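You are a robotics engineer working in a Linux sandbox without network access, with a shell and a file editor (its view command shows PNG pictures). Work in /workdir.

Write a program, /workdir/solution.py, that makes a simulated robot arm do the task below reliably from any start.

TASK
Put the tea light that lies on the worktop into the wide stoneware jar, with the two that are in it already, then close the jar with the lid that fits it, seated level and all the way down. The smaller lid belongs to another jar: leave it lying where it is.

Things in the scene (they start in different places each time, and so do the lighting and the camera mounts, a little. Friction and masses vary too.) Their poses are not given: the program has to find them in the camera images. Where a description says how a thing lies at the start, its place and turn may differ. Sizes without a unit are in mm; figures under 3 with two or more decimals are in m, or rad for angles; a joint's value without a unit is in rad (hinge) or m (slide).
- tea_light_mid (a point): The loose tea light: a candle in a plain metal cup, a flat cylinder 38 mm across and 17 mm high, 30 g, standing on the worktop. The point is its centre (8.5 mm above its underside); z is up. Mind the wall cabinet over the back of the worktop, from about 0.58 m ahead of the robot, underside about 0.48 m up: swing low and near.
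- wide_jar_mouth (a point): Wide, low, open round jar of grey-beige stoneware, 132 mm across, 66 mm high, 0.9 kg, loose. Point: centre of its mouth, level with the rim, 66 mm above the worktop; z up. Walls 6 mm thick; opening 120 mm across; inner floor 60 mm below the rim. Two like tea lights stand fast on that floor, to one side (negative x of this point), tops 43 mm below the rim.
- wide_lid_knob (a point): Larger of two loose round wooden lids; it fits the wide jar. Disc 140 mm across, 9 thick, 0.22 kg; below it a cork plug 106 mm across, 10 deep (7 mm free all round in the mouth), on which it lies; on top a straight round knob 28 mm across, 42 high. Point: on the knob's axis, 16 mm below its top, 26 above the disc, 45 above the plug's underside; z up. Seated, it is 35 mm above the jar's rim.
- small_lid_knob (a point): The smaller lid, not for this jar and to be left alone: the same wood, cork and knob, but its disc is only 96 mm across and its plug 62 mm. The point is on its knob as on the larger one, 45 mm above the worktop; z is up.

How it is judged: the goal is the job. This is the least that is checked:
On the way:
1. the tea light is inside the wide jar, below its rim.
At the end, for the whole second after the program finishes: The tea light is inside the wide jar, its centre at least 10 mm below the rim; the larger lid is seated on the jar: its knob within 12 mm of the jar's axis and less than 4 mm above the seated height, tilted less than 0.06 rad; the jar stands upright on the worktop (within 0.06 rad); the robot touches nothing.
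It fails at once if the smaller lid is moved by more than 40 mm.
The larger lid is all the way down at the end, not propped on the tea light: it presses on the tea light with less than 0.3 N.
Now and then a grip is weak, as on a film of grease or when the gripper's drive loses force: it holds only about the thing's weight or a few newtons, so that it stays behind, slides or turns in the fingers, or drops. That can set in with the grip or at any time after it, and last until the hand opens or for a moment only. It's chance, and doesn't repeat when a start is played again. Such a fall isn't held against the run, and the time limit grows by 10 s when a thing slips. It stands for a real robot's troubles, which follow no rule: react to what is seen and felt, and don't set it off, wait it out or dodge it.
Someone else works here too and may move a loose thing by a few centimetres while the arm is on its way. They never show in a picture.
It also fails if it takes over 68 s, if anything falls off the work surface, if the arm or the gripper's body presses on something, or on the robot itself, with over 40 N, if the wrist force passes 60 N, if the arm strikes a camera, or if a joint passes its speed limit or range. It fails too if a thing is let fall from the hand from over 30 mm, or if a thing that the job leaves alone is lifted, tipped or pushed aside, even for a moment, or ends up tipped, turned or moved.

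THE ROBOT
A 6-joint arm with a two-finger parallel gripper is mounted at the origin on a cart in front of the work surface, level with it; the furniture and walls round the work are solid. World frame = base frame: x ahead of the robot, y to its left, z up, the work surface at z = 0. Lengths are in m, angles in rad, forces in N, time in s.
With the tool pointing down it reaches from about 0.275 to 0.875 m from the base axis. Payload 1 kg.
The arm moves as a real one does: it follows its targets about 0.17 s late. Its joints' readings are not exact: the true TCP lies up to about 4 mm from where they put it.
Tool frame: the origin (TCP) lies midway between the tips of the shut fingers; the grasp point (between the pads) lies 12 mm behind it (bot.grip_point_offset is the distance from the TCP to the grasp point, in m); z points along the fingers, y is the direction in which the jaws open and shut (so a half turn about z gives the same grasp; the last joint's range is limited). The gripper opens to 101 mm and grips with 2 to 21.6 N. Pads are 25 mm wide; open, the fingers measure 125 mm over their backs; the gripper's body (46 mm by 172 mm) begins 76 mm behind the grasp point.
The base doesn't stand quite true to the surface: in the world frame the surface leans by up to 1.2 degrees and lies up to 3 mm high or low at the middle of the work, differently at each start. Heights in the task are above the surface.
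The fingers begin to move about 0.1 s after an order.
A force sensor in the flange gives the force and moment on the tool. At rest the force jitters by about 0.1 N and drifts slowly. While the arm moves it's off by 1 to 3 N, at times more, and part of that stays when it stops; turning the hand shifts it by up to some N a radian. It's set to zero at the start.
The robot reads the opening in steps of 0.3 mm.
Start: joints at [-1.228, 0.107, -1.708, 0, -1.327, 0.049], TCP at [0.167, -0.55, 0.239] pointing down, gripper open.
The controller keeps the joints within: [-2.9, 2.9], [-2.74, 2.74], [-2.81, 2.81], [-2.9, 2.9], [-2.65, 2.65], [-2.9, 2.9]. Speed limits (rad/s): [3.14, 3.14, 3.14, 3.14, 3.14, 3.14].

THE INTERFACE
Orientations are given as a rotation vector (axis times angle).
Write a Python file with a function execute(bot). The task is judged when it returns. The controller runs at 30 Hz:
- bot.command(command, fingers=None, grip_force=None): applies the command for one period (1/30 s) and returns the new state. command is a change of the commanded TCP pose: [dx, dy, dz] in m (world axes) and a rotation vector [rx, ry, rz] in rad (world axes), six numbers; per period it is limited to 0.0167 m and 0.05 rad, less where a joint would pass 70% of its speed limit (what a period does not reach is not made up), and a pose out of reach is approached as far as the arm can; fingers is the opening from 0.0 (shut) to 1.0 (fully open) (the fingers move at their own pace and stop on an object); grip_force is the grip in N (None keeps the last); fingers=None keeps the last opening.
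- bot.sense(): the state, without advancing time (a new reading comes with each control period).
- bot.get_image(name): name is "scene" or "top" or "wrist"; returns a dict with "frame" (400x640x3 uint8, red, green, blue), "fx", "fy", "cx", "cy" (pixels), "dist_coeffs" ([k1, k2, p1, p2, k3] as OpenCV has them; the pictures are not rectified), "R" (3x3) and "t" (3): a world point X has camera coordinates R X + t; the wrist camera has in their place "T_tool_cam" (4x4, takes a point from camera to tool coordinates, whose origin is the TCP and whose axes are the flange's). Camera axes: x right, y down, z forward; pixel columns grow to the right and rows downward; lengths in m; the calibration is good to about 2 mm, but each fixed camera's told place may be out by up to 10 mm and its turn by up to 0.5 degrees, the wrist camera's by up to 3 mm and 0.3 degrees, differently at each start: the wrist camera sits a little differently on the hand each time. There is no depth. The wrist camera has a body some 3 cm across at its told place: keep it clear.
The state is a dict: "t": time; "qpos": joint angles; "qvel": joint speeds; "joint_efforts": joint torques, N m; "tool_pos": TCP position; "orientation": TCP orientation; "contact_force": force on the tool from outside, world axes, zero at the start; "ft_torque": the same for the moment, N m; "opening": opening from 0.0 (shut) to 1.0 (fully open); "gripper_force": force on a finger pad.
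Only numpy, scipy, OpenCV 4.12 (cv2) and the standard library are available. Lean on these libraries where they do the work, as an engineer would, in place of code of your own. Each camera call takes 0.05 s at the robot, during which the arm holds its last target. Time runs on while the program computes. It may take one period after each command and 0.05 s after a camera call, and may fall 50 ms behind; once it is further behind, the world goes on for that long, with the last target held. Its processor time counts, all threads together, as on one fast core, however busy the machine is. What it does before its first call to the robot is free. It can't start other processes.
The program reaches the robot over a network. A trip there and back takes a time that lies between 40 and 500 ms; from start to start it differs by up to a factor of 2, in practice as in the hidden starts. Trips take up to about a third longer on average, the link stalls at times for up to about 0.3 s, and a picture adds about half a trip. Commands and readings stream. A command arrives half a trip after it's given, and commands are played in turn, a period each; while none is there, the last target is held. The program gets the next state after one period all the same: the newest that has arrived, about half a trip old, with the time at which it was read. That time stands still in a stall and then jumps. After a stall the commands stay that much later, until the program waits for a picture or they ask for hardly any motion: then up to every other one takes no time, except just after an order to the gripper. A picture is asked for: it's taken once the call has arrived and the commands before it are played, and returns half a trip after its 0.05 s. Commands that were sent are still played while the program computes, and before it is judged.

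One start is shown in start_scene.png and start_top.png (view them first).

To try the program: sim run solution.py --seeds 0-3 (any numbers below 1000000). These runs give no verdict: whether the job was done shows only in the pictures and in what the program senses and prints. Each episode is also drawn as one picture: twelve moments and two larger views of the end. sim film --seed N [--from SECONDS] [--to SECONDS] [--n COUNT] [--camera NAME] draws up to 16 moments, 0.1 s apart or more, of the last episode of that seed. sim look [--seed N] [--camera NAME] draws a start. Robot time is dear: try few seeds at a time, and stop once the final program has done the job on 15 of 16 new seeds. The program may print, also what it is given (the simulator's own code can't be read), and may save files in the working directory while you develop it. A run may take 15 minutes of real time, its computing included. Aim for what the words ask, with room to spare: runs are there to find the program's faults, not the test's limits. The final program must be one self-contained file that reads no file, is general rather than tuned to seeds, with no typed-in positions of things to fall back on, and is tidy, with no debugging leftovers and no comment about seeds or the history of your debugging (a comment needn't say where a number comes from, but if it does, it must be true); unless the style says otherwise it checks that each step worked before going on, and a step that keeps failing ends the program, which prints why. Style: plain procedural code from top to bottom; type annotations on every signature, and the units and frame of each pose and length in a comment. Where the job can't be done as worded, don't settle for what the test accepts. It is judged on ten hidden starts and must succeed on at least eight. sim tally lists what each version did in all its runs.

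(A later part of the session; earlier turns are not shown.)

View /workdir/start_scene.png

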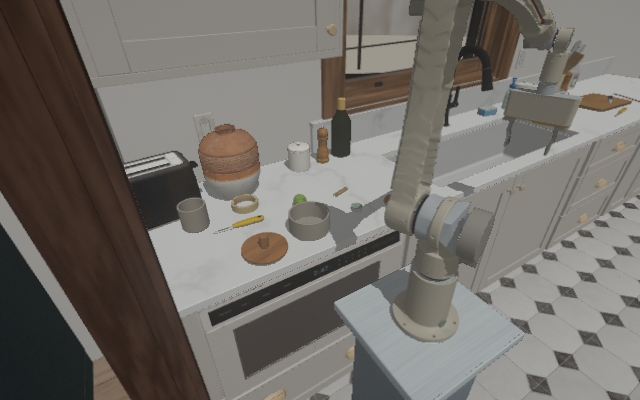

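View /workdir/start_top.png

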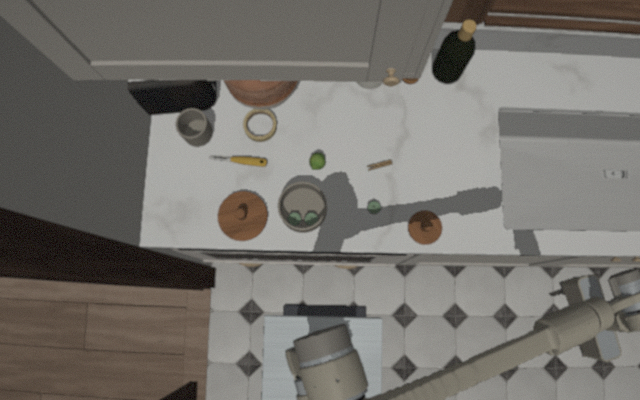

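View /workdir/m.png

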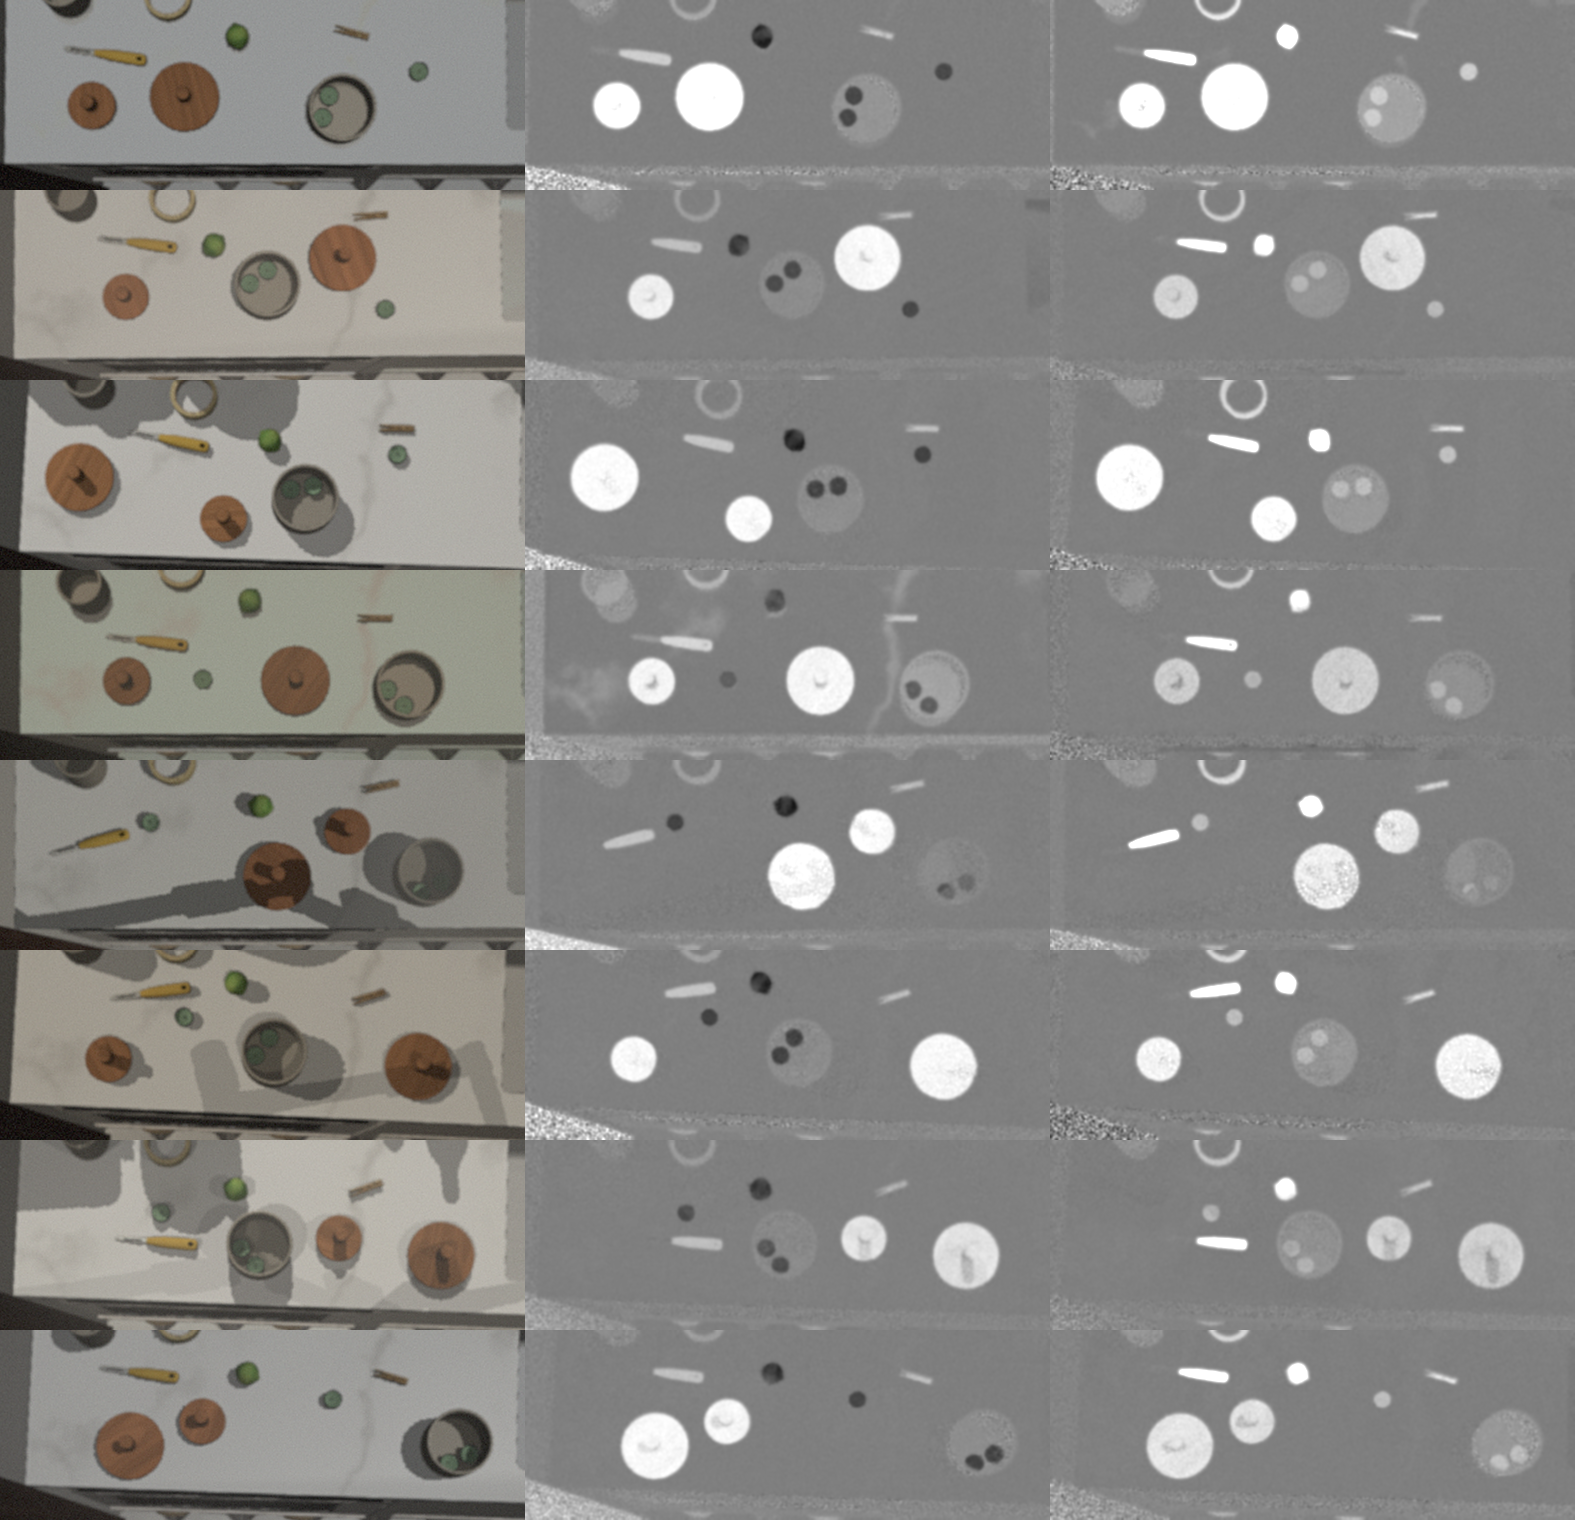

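```bash
cd /workdir; cat > lib0.py <<'E'
import cv2,numpy as np,pickle
from scipy.spatial.transform import Rotation as Rot
def project(v,P):
    c=P@v['R'].T+v['t']; n=c[...,:2]/c[...,2:]; r2=(n*n).sum(-1,keepdims=True); k=v['dist_coeffs']
    return (n*(1+k[0]*r2+k[1]*r2*r2)*[v['fx'],v['fy']]+[v['cx'],v['cy']]).astype('f4')
def ortho(v,z):
    xs=np.arange(0.26,0.64,0.002);ys=np.arange(-0.5,0.52,0.002)
    X,Y=np.meshgrid(xs,ys,indexing='ij'); P=np.stack([X,Y,0*X+z],-1)
    return cv2.remap(v['frame'],project(v,P),None,cv2.INTER_LINEAR),P
def disc(r,r2):
    n=int(r2)+1;y,x=np.mgrid[-n:n+1,-n:n+1];d=np.hypot(x,y)
    a=(d<=r)*1.;b=((d>r+1)&(d<=r2))*1.
    return (a/a.sum()-b/b.sum()).astype('f4')
def coarse(v):
    r,P=ortho(v,0.02)
    L=np.log(cv2.GaussianBlur(r.astype('f4'),(0,0),1.2)+4)
    a=L[...,0]-L[...,1]; b=L[...,1]-L[...,2]; a-=np.median(a);b-=np.median(b)
    s=cv2.filter2D(np.clip(a,0,.25),-1,disc(34,40)); lid=P[np.unravel_index(s.argmax(),s.shape)]
    s=cv2.filter2D(-a,-1,disc(7,12)); bb=cv2.blur(b,(7,7))
    pk=np.argwhere((s==cv2.dilate(s,np.ones((13,13))))&(s>0.03)&(bb<0.4)&(P[...,0]>0.32))
    pk=sorted(pk,key=lambda p:-s[tuple(p)])[:3]
    q=[P[tuple(p)] for p in pk]
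    i=int(np.argmin([np.linalg.norm(q[(k+1)%3]-q[(k+2)%3]) for k in range(3)]))
    return lid,q[i],(q[(i+1)%3]+q[(i+2)%3])/2
E
cat > probe.py <<'E'
exec(open('/workdir/lib0.py').read())
def execute(bot):
    np.set_printoptions(precision=4,suppress=True)
    log=[];pics=[]
    top=bot.get_image('top'); pics.append(('top',top,bot.sense()))
    lid,tea,jar=coarse(top); print(lid,tea,jar)
    S={'p':np.array([0.167,-0.55,0.239]),'R':Rot.from_rotvec(bot.sense()['orientation'])}
    def cmd(d,**k):
        s=bot.command(d,**k); log.append((S['p'].copy(),S['R'].as_rotvec(),s)); return s
    def down(yaw): return Rot.from_euler('z',yaw)*Rot.from_euler('x',np.pi)
    def move(p,yaw,T,**k):
        p0=S['p'].copy();R0=S['R'];w=(down(yaw)*R0.inv()).as_rotvec();n=int(T*30);u0=0
        for i in range(1,n+1):
            t=i/n;u=t**3*(10-15*t+6*t*t)
            S['p']=p0+(np.array(p)-p0)*u;S['R']=Rot.from_rotvec(w*u)*R0
            cmd(np.r_[(np.array(p)-p0)*(u-u0),w*(u-u0)],**k);u0=u
    def wait(T,**k):
        for i in range(int(T*30)): s=cmd(np.zeros(6),**k)
        return s
    def pic(n):
        s=wait(0.6); im=bot.get_image('wrist'); s=bot.sense(); pics.append((n,im,s)); print(n,s['t'],s['tool_pos']-S['p'],s['contact_force'],s['qpos'])
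    move([0.38,-0.3,0.2],-0.5,1.6)
    for n,o in (('jar',jar),('lid',lid),('tea',tea)):
        move([o[0],o[1],0.16],0,2.5); pic(n)
        move([o[0]-0.03,o[1],0.10],0,0.8); pic(n)
    move([tea[0],tea[1],0.10],1.2,1.5); pic('tea')
    move([tea[0],tea[1],0.05],0,1.5); pic('tea')
    pics.append(('scene',bot.get_image('scene'),bot.sense()))
    move([tea[0]-0.07,tea[1],0.05],0,0.8,fingers=0); pic('shut')
    move([tea[0]-0.07,tea[1],0.02],0,0.6); f0=wait(0.5)['contact_force']
    for i in range(80):
        S['p']=S['p']+[0,0,-0.0005]; s=cmd([0,0,-0.0005,0,0,0]); print(round(S['p'][2],4),s['tool_pos'],s['contact_force']-f0)
        if (s['contact_force']-f0)[2]>4: break
    for i in range(12):
        s=cmd(np.zeros(6)); print(s['tool_pos'],s['contact_force']-f0)
    move(S['p']+[0,0,0.05],0,0.6)
    pickle.dump((log,pics),open('d/p1.pkl','wb'))
E
cat lib0.py > p.py; tail -n +2 probe.py >> p.py; sim run p.py --seeds 20
```

```text
seed 20: ran (27.31 s)
  peaks (forces smoothed over 0.04 s; joint_speed as a share of its limit): {'wrist_N': 12.49, 'joint_speed': 0.47}; upsets: ['tea_light was moved 26 mm at 3.7 s']
  printed:
    [ 0.428 -0.028  0.02 ] [ 0.638 -0.254  0.02 ] [0.511 0.13  0.02 ]
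    jar 4.9917 [-0.0005 -0.0005 -0.0005] [-4.2242 -4.9882 -0.3569] [ 0.307   0.0371 -1.9346 -0.0099 -1.1468  0.3105]
    jar 6.5583 [-0.0004 -0.0004 -0.0004] [-3.942  -4.7746  0.1384] [ 0.3257  0.0391 -2.0551 -0.011  -1.0243  0.3307]
    lid 9.8167 [-0.0005 -0.0003 -0.0005] [-4.215  -4.4072 -0.072 ] [ 0.0006 -0.215  -2.168  -0.0015 -1.1639  0.0005]
    lid 11.375 [-0.0004 -0.0004 -0.0004] [-4.4451 -4.7727  0.2833] [ 0.0006 -0.2194 -2.293  -0.0016 -1.0431  0.0008]
    tea 14.6417 [-0.0019 -0.0034 -0.0013] [-4.2508 -4.296  -0.584 ] [-0.3467  0.4087 -1.4976  0.0079 -1.2128 -0.3448]
    tea 16.2 [-0.0004 -0.0006 -0.0004] [-3.7116 -4.2645  0.0618] [-0.3574  0.4014 -1.6245  0.0081 -1.0918 -0.3614]
    tea 18.4583 [-0.0006 -0.0003 -0.001 ] [ -1.2113 -10.1508  -0.3932] [-0.3495  0.4782 -1.5203  0.0271 -1.1419 -1.5614]
    tea 20.7167 [-0.0004 -0.0004 -0.0004] [-4.3814 -4.6857  0.0556] [-0.3417  0.5185 -1.567   0.0081 -1.0323 -0.3463]
    shut 22.4333 [-0.0004 -0.0004 -0.0006] [-4.241  -4.7584 -0.4613] [-0.3798  0.3833 -1.7539  0.0094 -0.981  -0.3856]
    0.0195 [ 0.5677 -0.2545  0.0198] [0.2808 0.0134 0.1504]
    0.019 [ 0.5677 -0.2545  0.0198] [0.0933 0.0617 0.3672]
    0.0185 [ 0.5676 -0.2545  0.0198] [ 0.1294 -0.0843  0.2026]
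    0.018 [ 0.5676 -0.2544  0.0197] [0.1068 0.1081 0.1024]
    0.0175 [ 0.5676 -0.2544  0.0196] [-0.0047  0.306   0.1692]
    0.017 [ 0.5677 -0.2544  0.0196] [-0.0443  0.2931 -0.0585]
    0.0165 [ 0.5678 -0.2545  0.0194] [-0.0329  0.2391 -0.0307]
    0.016 [ 0.5679 -0.2545  0.0191] [-0.0157  0.0528 -0.1145]
    0.0155 [ 0.5679 -0.2546  0.0187] [ 0.1849 -0.2838  0.1931]
    0.015 [ 0.5678 -0.2545  0.0182] [ 0.1675 -0.1014 -0.1123]
    0.0145 [ 0.5678 -0.2545  0.0177] [ 0.0643  0.2596 -0.1238]
    0.014 [ 0.5678 -0.2545  0.0171] [-0.116   0.0956  0.1148]
    0.0135 [ 0.5677 -0.2545  0.0166] [ 0.1045 -0.0106 -0.0382]
    0.013 [ 0.5677 -0.2544  0.016 ] [-0.1898 -0.0982 -0.2063]
    0.0125 [ 0.5676 -0.2544  0.0155] [0.2938 0.0512 0.1569]
    0.012 [ 0.5676 -0.2544  0.015 ] [ 0.1629 -0.1183 -0.1686]
    0.0115 [ 0.5676 -0.2544  0.0145] [ 0.0653 -0.2275  0.0255]
    0.011 [ 0.5676 -0.2544  0.014 ] [ 0.123  -0.2328  0.2249]
    0.0105 [ 0.5676 -0.2544  0.0135] [ 0.6703 -0.5996  0.2497]
    0.01 [ 0.5676 -0.2544  0.013 ] [0.3857 0.2497 0.0032]
    0.0095 [ 0.5676 -0.2544  0.0125] [0.453  0.0354 0.0882]
    0.009 [ 0.5676 -0.2544  0.012 ] [ 0.5186 -0.1233  0.0777]
    0.0085 [ 0.5675 -0.2544  0.0115] [ 0.4898  0.1406 -0.0513]
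    0.008 [ 0.5675 -0.2544  0.011 ] [0.3658 0.1865 0.0423]
    0.0075 [ 0.5675 -0.2544  0.0105] [ 0.3825 -0.0797  0.0544]
    0.007 [ 0.5675 -0.2544  0.01  ] [0.2272 0.0579 0.1439]
    0.0065 [ 0.5675 -0.2544  0.0095] [ 0.0005  0.2891 -0.1351]
    0.006 [ 0.5675 -0.2544  0.009 ] [ 0.1411  0.6161 -0.046 ]
    0.0055 [ 0.5675 -0.2544  0.0085] [-0.1496  0.5244  0.2119]
    0.005 [ 0.5675 -0.2544  0.008 ] [-0.2738  0.4445  0.0455]
    0.0045 [ 0.5675 -0.2544  0.0075] [-0.3837  0.1252  0.1627]
    0.004 [ 0.5675 -0.2544  0.007 ] [-0.2045  0.2459  0.7134]
    0.0035 [ 0.5675 -0.2544  0.0065] [-0.2896  0.5658 -0.0772]
    0.003 [ 0.5675 -0.2544  0.006 ] [-0.1256  0.4152  0.0592]
    0.0025 [ 0.5675 -0.2544  0.0055] [0.1543 0.3411 0.2894]
    0.002 [ 0.5675 -0.2544  0.005 ] [ 0.407  -0.0337  0.2565]
    0.0015 [ 0.5675 -0.2544  0.0045] [-0.1982  0.1048  0.4289]
    0.001 [ 0.5676 -0.2544  0.0045] [-1.1953  0.4307  1.1695]
    0.0005 [ 0.5683 -0.2547  0.0044] [ 0.8685 -0.0677  1.6852]
    -0.0 [ 0.5683 -0.2547  0.0044] [-0.2255  0.5428  2.3672]
    -0.0005 [ 0.5683 -0.2547  0.0044] [-0.8319  0.8741  3.7458]
    -0.001 [ 0.5683 -0.2547  0.0043] [-1.4898  1.1716  5.8396]
    [ 0.5683 -0.2547  0.0043] [-1.9795  1.7257  7.4614]
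    [ 0.5683 -0.2547  0.0043] [-2.3619  1.7462  8.1346]
    [ 0.5683 -0.2547  0.0043] [-2.9947  1.8894  9.0083]
    [ 0.5683 -0.2547  0.0043] [-3.3208  2.1009  9.8231]
    [ 0.5683 -0.2547  0.0043] [-3.4271  2.2492 10.5808]
    [ 0.5683 -0.2547  0.0043] [-3.5878  2.3816 11.2225]
    [ 0.5683 -0.2547  0.0042] [-3.6685  2.4372 11.4159]
    [ 0.5683 -0.2547  0.0043] [-3.7539  2.7831 11.7001]
    [ 0.5683 -0.2547  0.0043] [-3.8218  2.7057 11.847 ]
    [ 0.5683 -0.2547  0.0043] [-3.8518  2.6125 11.9382]
    [ 0.5683 -0.2547  0.0043] [-3.7252  2.6428 11.9251]
    [ 0.5684 -0.2547  0.0043] [-3.7947  2.6687 11.7973]
seed 20 drawn, picture: /workdir/pics/film_2_20.png
1 run
```

```bash
cd /workdir; python3 -c "
import pickle,cv2,numpy as np
log,p=pickle.load(open('d/p1.pkl','rb'))
im=[i[1]['frame'][...,::-1] for i in p]; im+= [0*im[0]]*(12-len(im))
cv2.imwrite('m.png',np.vstack([np.hstack(im[i:i+3]) for i in range(0,12,3)]))"
```

View /workdir/m.png

View /workdir/pics/film_2_20.png

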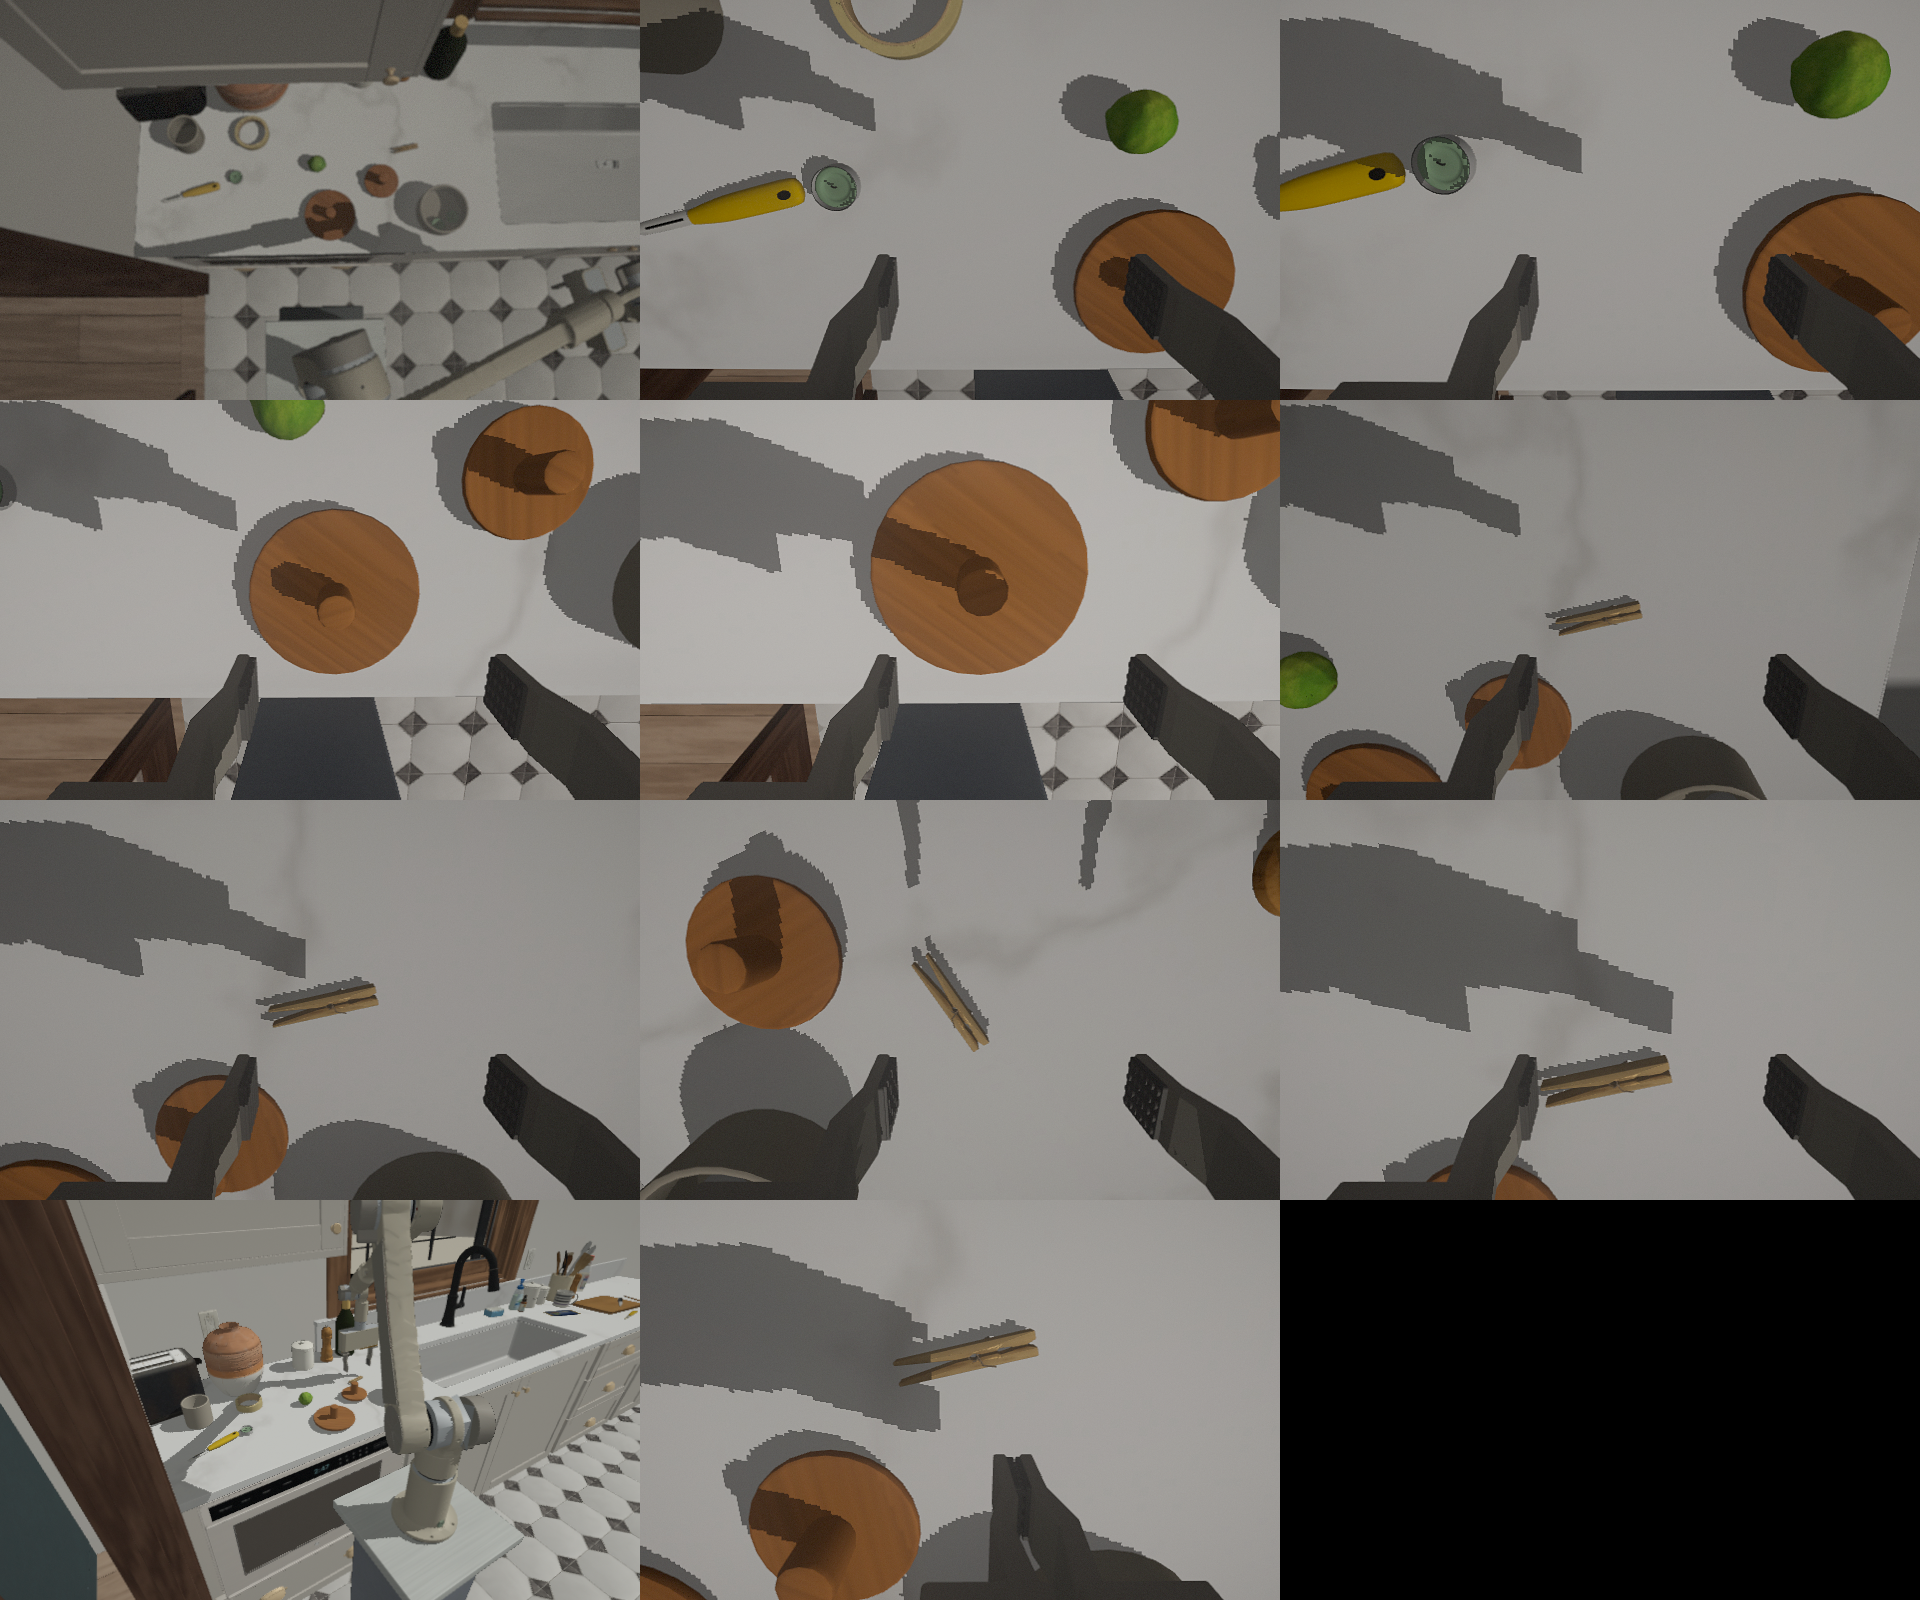

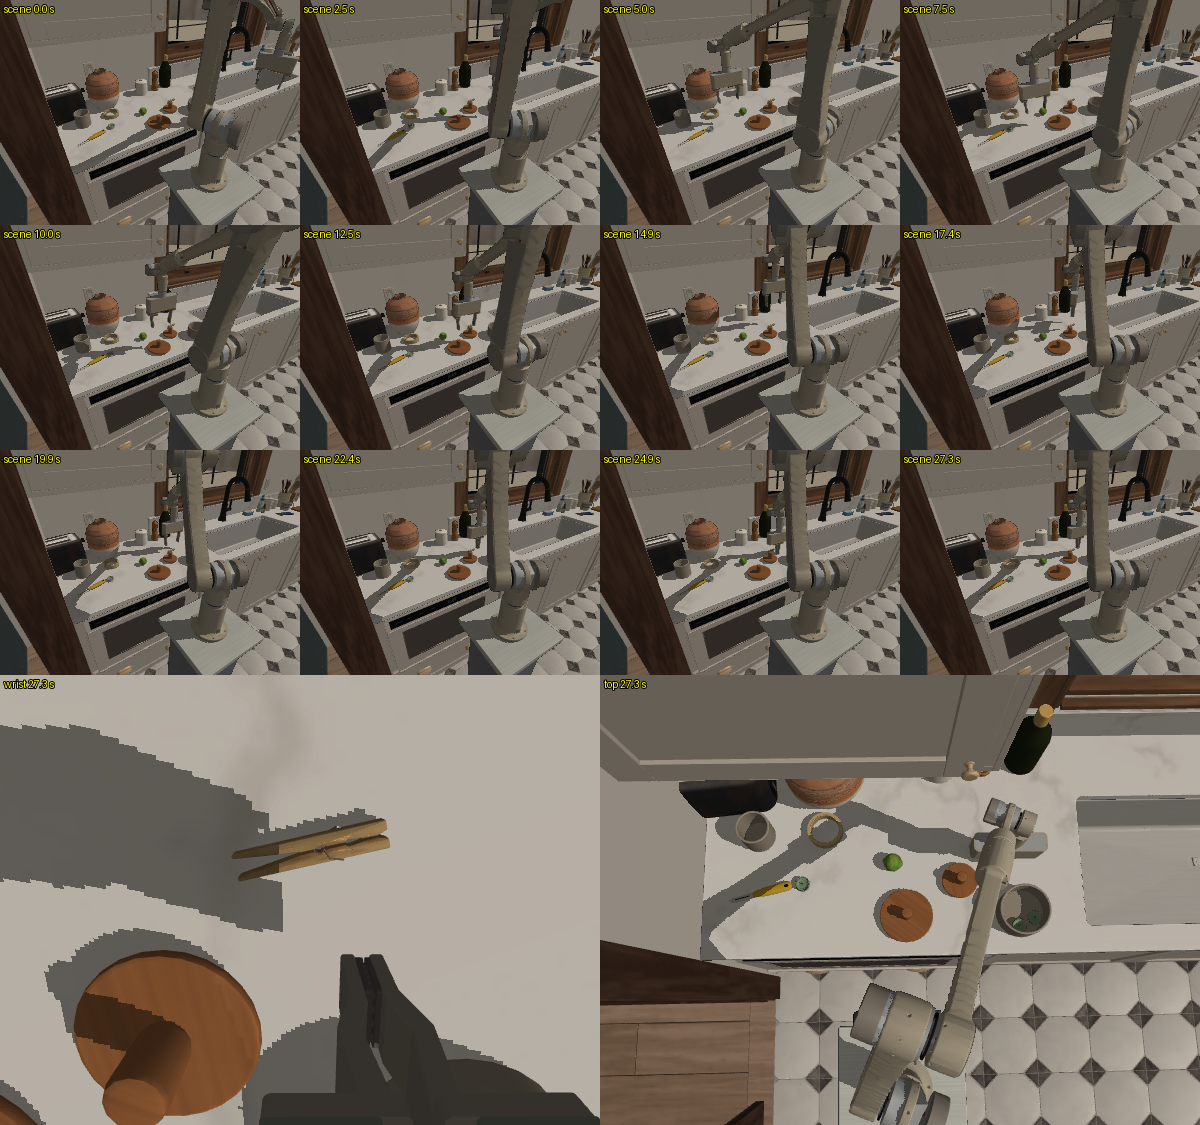

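```bash
cd /workdir; cat > a1.py <<'E'
from lib0 import *
from scipy.optimize import least_squares
np.set_printoptions(precision=4,suppress=True,linewidth=150)
log,p=pickle.load(open('d/p1.pkl','rb'))
q=np.array([l[2]['qpos'] for l in log]);P=np.array([l[2]['tool_pos'] for l in log]);C=np.array([l[0] for l in log]);T=np.array([l[2]['t'] for l in log])
r=P[:,0]*np.cos(q[:,0])+P[:,1]*np.sin(q[:,0])
a=q[:,1];b=q[:,1]-q[:,2]
A=np.c_[np.sin(a),np.cos(a),np.sin(b),np.cos(b),np.ones(len(a))]
for y in (r,P[:,2]): c=np.linalg.lstsq(A,y,rcond=None)[0];print(c,np.std(A@c-y))
for i in range(115,175,2): print(i,round(T[i],2),(P[i]-C[i])*1000,np.abs(log[i][2]['qvel']).max().round(4),log[i][2]['contact_force'],(Rot.from_rotvec(log[i][2]['orientation'])*Rot.from_rotvec(log[i][1]).inv()).as_rotvec())
print(np.sort(np.diff(T))[-10:])
def back(v,uv,z):
    d=v['R'].T@np.r_[cv2.undistortPoints(np.array([[uv]],'f8'),np.array([[v['fx'],0,v['cx']],[0,v['fy'],v['cy']],[0,0,1]]),v['dist_coeffs']).ravel(),1];o=-v['R'].T@v['t'];return o+d*(z-o[2])/d[2]
v=p[0][1]
print([back(v,u,0) for u in ((128,247),(139,125),(400,249),(497,220))],back(v,(208,275),-0.9))
s=p[9][1]
f=p[2][1]['frame'][120:210,110:220,::-1];g=p[10][1]['frame'][230:400,260:580,::-1];h=s['frame'][170:260,90:200,::-1]
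cv2.imwrite('m.png',np.vstack([np.hstack([cv2.resize(x,(640,520),interpolation=cv2.INTER_NEAREST) for x in (f,h)]),cv2.resize(cv2.convertScaleAbs(g,alpha=2),(1280,680))]))
E
python3 a1.py
```

View /workdir/m.png

```text
[ 0.4038 -0.0079  0.6198 -0.0509 -0.0729] 0.0022713165859791495
[-0.0001  0.4166  0.0016  0.5448 -0.046 ] 0.00018423280819367956
115 3.99 [-14.1889 -41.1697   2.4683] 0.3229 [-3.3082 -3.6295 -0.6172] [-0.0018 -0.0227 -0.0459]
117 4.06 [-11.5041 -32.0324   1.5101] 0.269 [-3.057  -3.8079 -0.178 ] [-0.0017 -0.0225 -0.0353]
119 4.12 [ -8.8728 -23.7579   0.7246] 0.2147 [-3.9712 -4.4493 -0.7975] [-0.0018 -0.0226 -0.0257]
121 4.19 [ -6.3611 -16.6164   0.2316] 0.1671 [-4.0219 -4.974  -0.492 ] [-0.0018 -0.023  -0.0175]
123 4.26 [ -4.312  -10.8578  -0.0874] 0.1246 [-3.6963 -4.6924 -0.0449] [-0.0017 -0.0235 -0.0111]
125 4.32 [-2.8241 -6.6832 -0.3494] 0.0854 [-4.1391 -4.373  -0.4487] [-0.0017 -0.0238 -0.0064]
127 4.39 [-1.8355 -3.8796 -0.5193] 0.0549 [-4.5562 -4.3915  0.3104] [-0.0017 -0.0239 -0.0033]
129 4.46 [-1.2059 -2.2084 -0.5884] 0.0297 [-4.0567 -4.6589 -0.5005] [-0.0017 -0.0241 -0.0014]
131 4.53 [-0.8502 -1.3694 -0.5676] 0.0137 [-4.2008 -4.4338 -0.1087] [-0.0017 -0.0243 -0.0005]
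133 4.59 [-0.6759 -1.0249 -0.5134] 0.0049 [-4.3123 -4.6923 -0.3478] [-0.0017 -0.0244 -0.0002]
135 4.66 [-0.5758 -0.8681 -0.4646] 0.0028 [-4.2292 -5.0806 -0.2727] [-0.0016 -0.0246 -0.    ]
137 4.72 [-0.5313 -0.7771 -0.4439] 0.0024 [-4.3221 -5.0908 -0.3445] [-0.0016 -0.0247  0.0001]
139 4.79 [-0.5083 -0.7095 -0.4412] 0.0015 [-4.3024 -4.9883 -0.3481] [-0.0016 -0.0247  0.0002]
141 5.03 [-0.4644 -0.5146 -0.4299] 0.0023 [-4.3938 -5.0164 -0.3286] [-0.0016 -0.0247  0.0005]
143 5.09 [ 0.0004 -0.4742  0.486 ] 0.0009 [-4.2527 -4.8459 -0.3027] [-0.0016 -0.0247  0.0006]
145 5.16 [ 1.4577 -0.4451  3.386 ] 0.0031 [-4.2265 -5.0621 -0.129 ] [-0.0016 -0.0247  0.0006]
147 5.22 [ 4.1866 -0.3787  8.6295] 0.0168 [-4.3665 -5.2596 -0.0142] [-0.0015 -0.0251  0.0006]
149 5.29 [ 8.4225 -0.0819 15.8613] 0.0748 [-4.3229 -4.9284  0.1675] [-0.0008 -0.0275  0.0006]
151 5.36 [12.3508  0.1569 22.839 ] 0.1109 [-4.1112 -5.1958  0.9329] [-0.0004 -0.0293  0.0007]
153 5.42 [14.3955  0.116  27.0377] 0.1937 [-4.3368 -4.2665 -0.1764] [-0.0006 -0.0282  0.0006]
155 5.49 [14.6154 -0.1804 28.6295] 0.2322 [-4.7209 -4.7071  0.075 ] [-0.0013 -0.0252  0.0005]
157 5.56 [14.2642 -0.2224 28.1058] 0.2545 [-4.1172 -4.5232  0.5564] [-0.0013 -0.0248  0.0005]
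159 5.62 [12.396  -0.1869 24.8013] 0.2699 [-4.2274 -4.5844  0.8043] [-0.0013 -0.0244  0.0006]
161 5.69 [ 9.0092 -0.3482 18.9065] 0.2573 [-5.18   -4.5068  0.2514] [-0.0016 -0.0232  0.0006]
163 5.76 [ 5.2282 -0.4819 12.2511] 0.2143 [-4.851  -4.4034  0.372 ] [-0.0018 -0.0226  0.0007]
165 5.82 [ 2.4298 -0.4632  6.5396] 0.1504 [-4.467  -4.2796 -0.8362] [-0.0017 -0.023   0.0008]
167 5.89 [ 0.5582 -0.4905  2.7825] 0.0921 [-4.2437 -4.4071 -0.761 ] [-0.0018 -0.0232  0.0008]
169 5.96 [-0.1025 -0.4162  0.9797] 0.0501 [-4.4035 -4.7778 -0.3659] [-0.0016 -0.024   0.0008]
171 6.02 [ 0.1003 -0.2919  0.5908] 0.0249 [-4.2803 -4.8616 -0.3013] [-0.0013 -0.0255  0.0008]
173 6.09 [ 0.3719 -0.1697  0.5887] 0.0097 [-4.1478 -4.5662 -0.123 ] [-0.001  -0.0265  0.0007]
[0.1833 0.1916 0.1916 0.1917 0.1917 0.2    0.2    0.2    0.2    0.3417]
[array([0.3478, 0.5238, 0.    ]), array([0.6988, 0.5122, 0.    ]), array([ 0.3327, -0.2225,  0.    ]), array([ 0.409 , -0.5044,  0.    ])] [ 0.3151  0.4725 -0.9   ]
```

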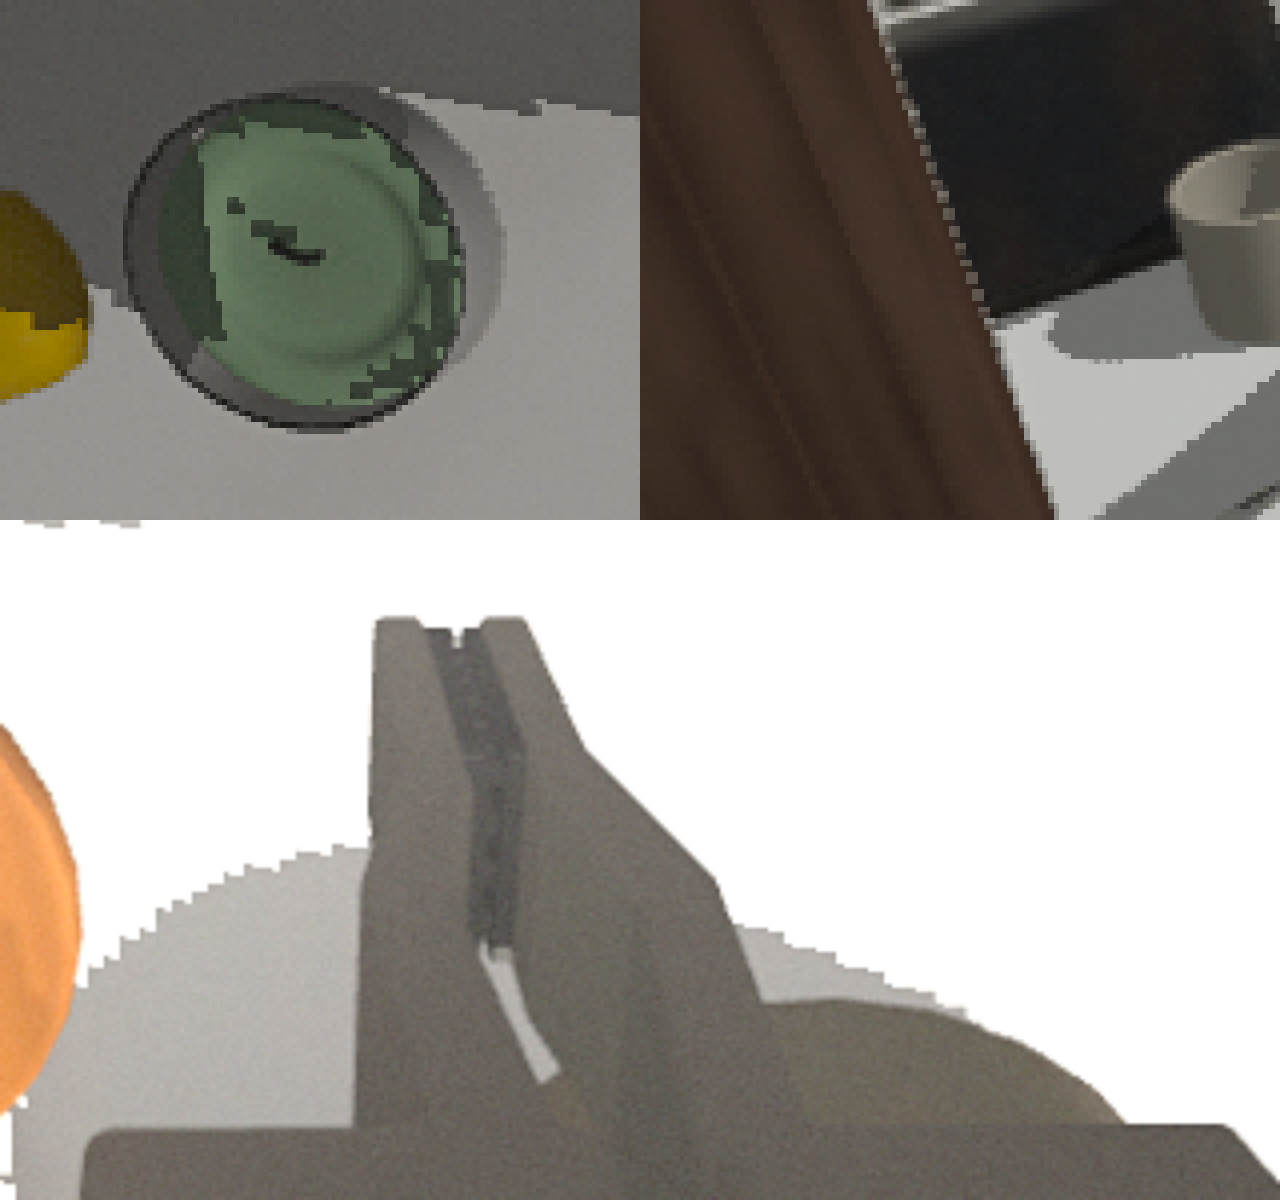

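```bash
cd /workdir; cat > snap.py <<'E'
import pickle,hashlib
def execute(bot):
    a=bot.get_image('top');b=bot.get_image('scene')
    n=hashlib.md5(a['R'].tobytes()).hexdigest()[:6]; print(n,bot.sense()['t'])
    pickle.dump((a,b),open(f'd/top_{n}.pkl','wb'))
E
sim run snap.py --seeds 6,11,13,15,17,30 | grep -v peaks; cat > a2.py <<'E'
from lib0 import *
import glob
vs=[pickle.load(open(f,'rb'))[0] for f in sorted(glob.glob('d/top_*'))]+[pickle.load(open('d/p0.pkl','rb'))['top'],pickle.load(open('d/p1.pkl','rb'))[1][0][1]]
o=[]
for v in vs:
    X,Y=np.meshgrid(np.arange(0.72,0.22,-0.0015),np.arange(0.6,-0.55,-0.0015),indexing='ij')
    r=cv2.remap(v['frame'],project(v,np.stack([X,Y,0*X],-1)),None,cv2.INTER_LINEAR)[...,::-1].copy()
    for x in (.3,.4,.5,.6): r[int((0.72-x)/.0015),::3]=(0,0,255)
    for y in (.5,.4,0,-.4): r[::3,int((0.6-y)/.0015)]=(0,0,255)
    o.append(r)
cv2.imwrite('m.png',np.vstack([np.hstack(o[i:i+2]) for i in range(0,len(o)-1,2)]))
E
python3 a2.py
```

View /workdir/m.png

```text
seed 6: ran (1.54 s)
  printed:
    d3274f 0.2167
seed 11: ran (1.52 s)
  printed:
    a02cb3 0.2083
seed 13: ran (1.57 s)
  printed:
    6f8735 0.25
seed 15: ran (1.57 s)
  printed:
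    d44b77 0.2417
seed 17: ran (1.52 s)
  printed:
    58ac05 0.2
seed 30: ran (1.57 s)
  printed:
    dac4b1 0.2417
6 run
```

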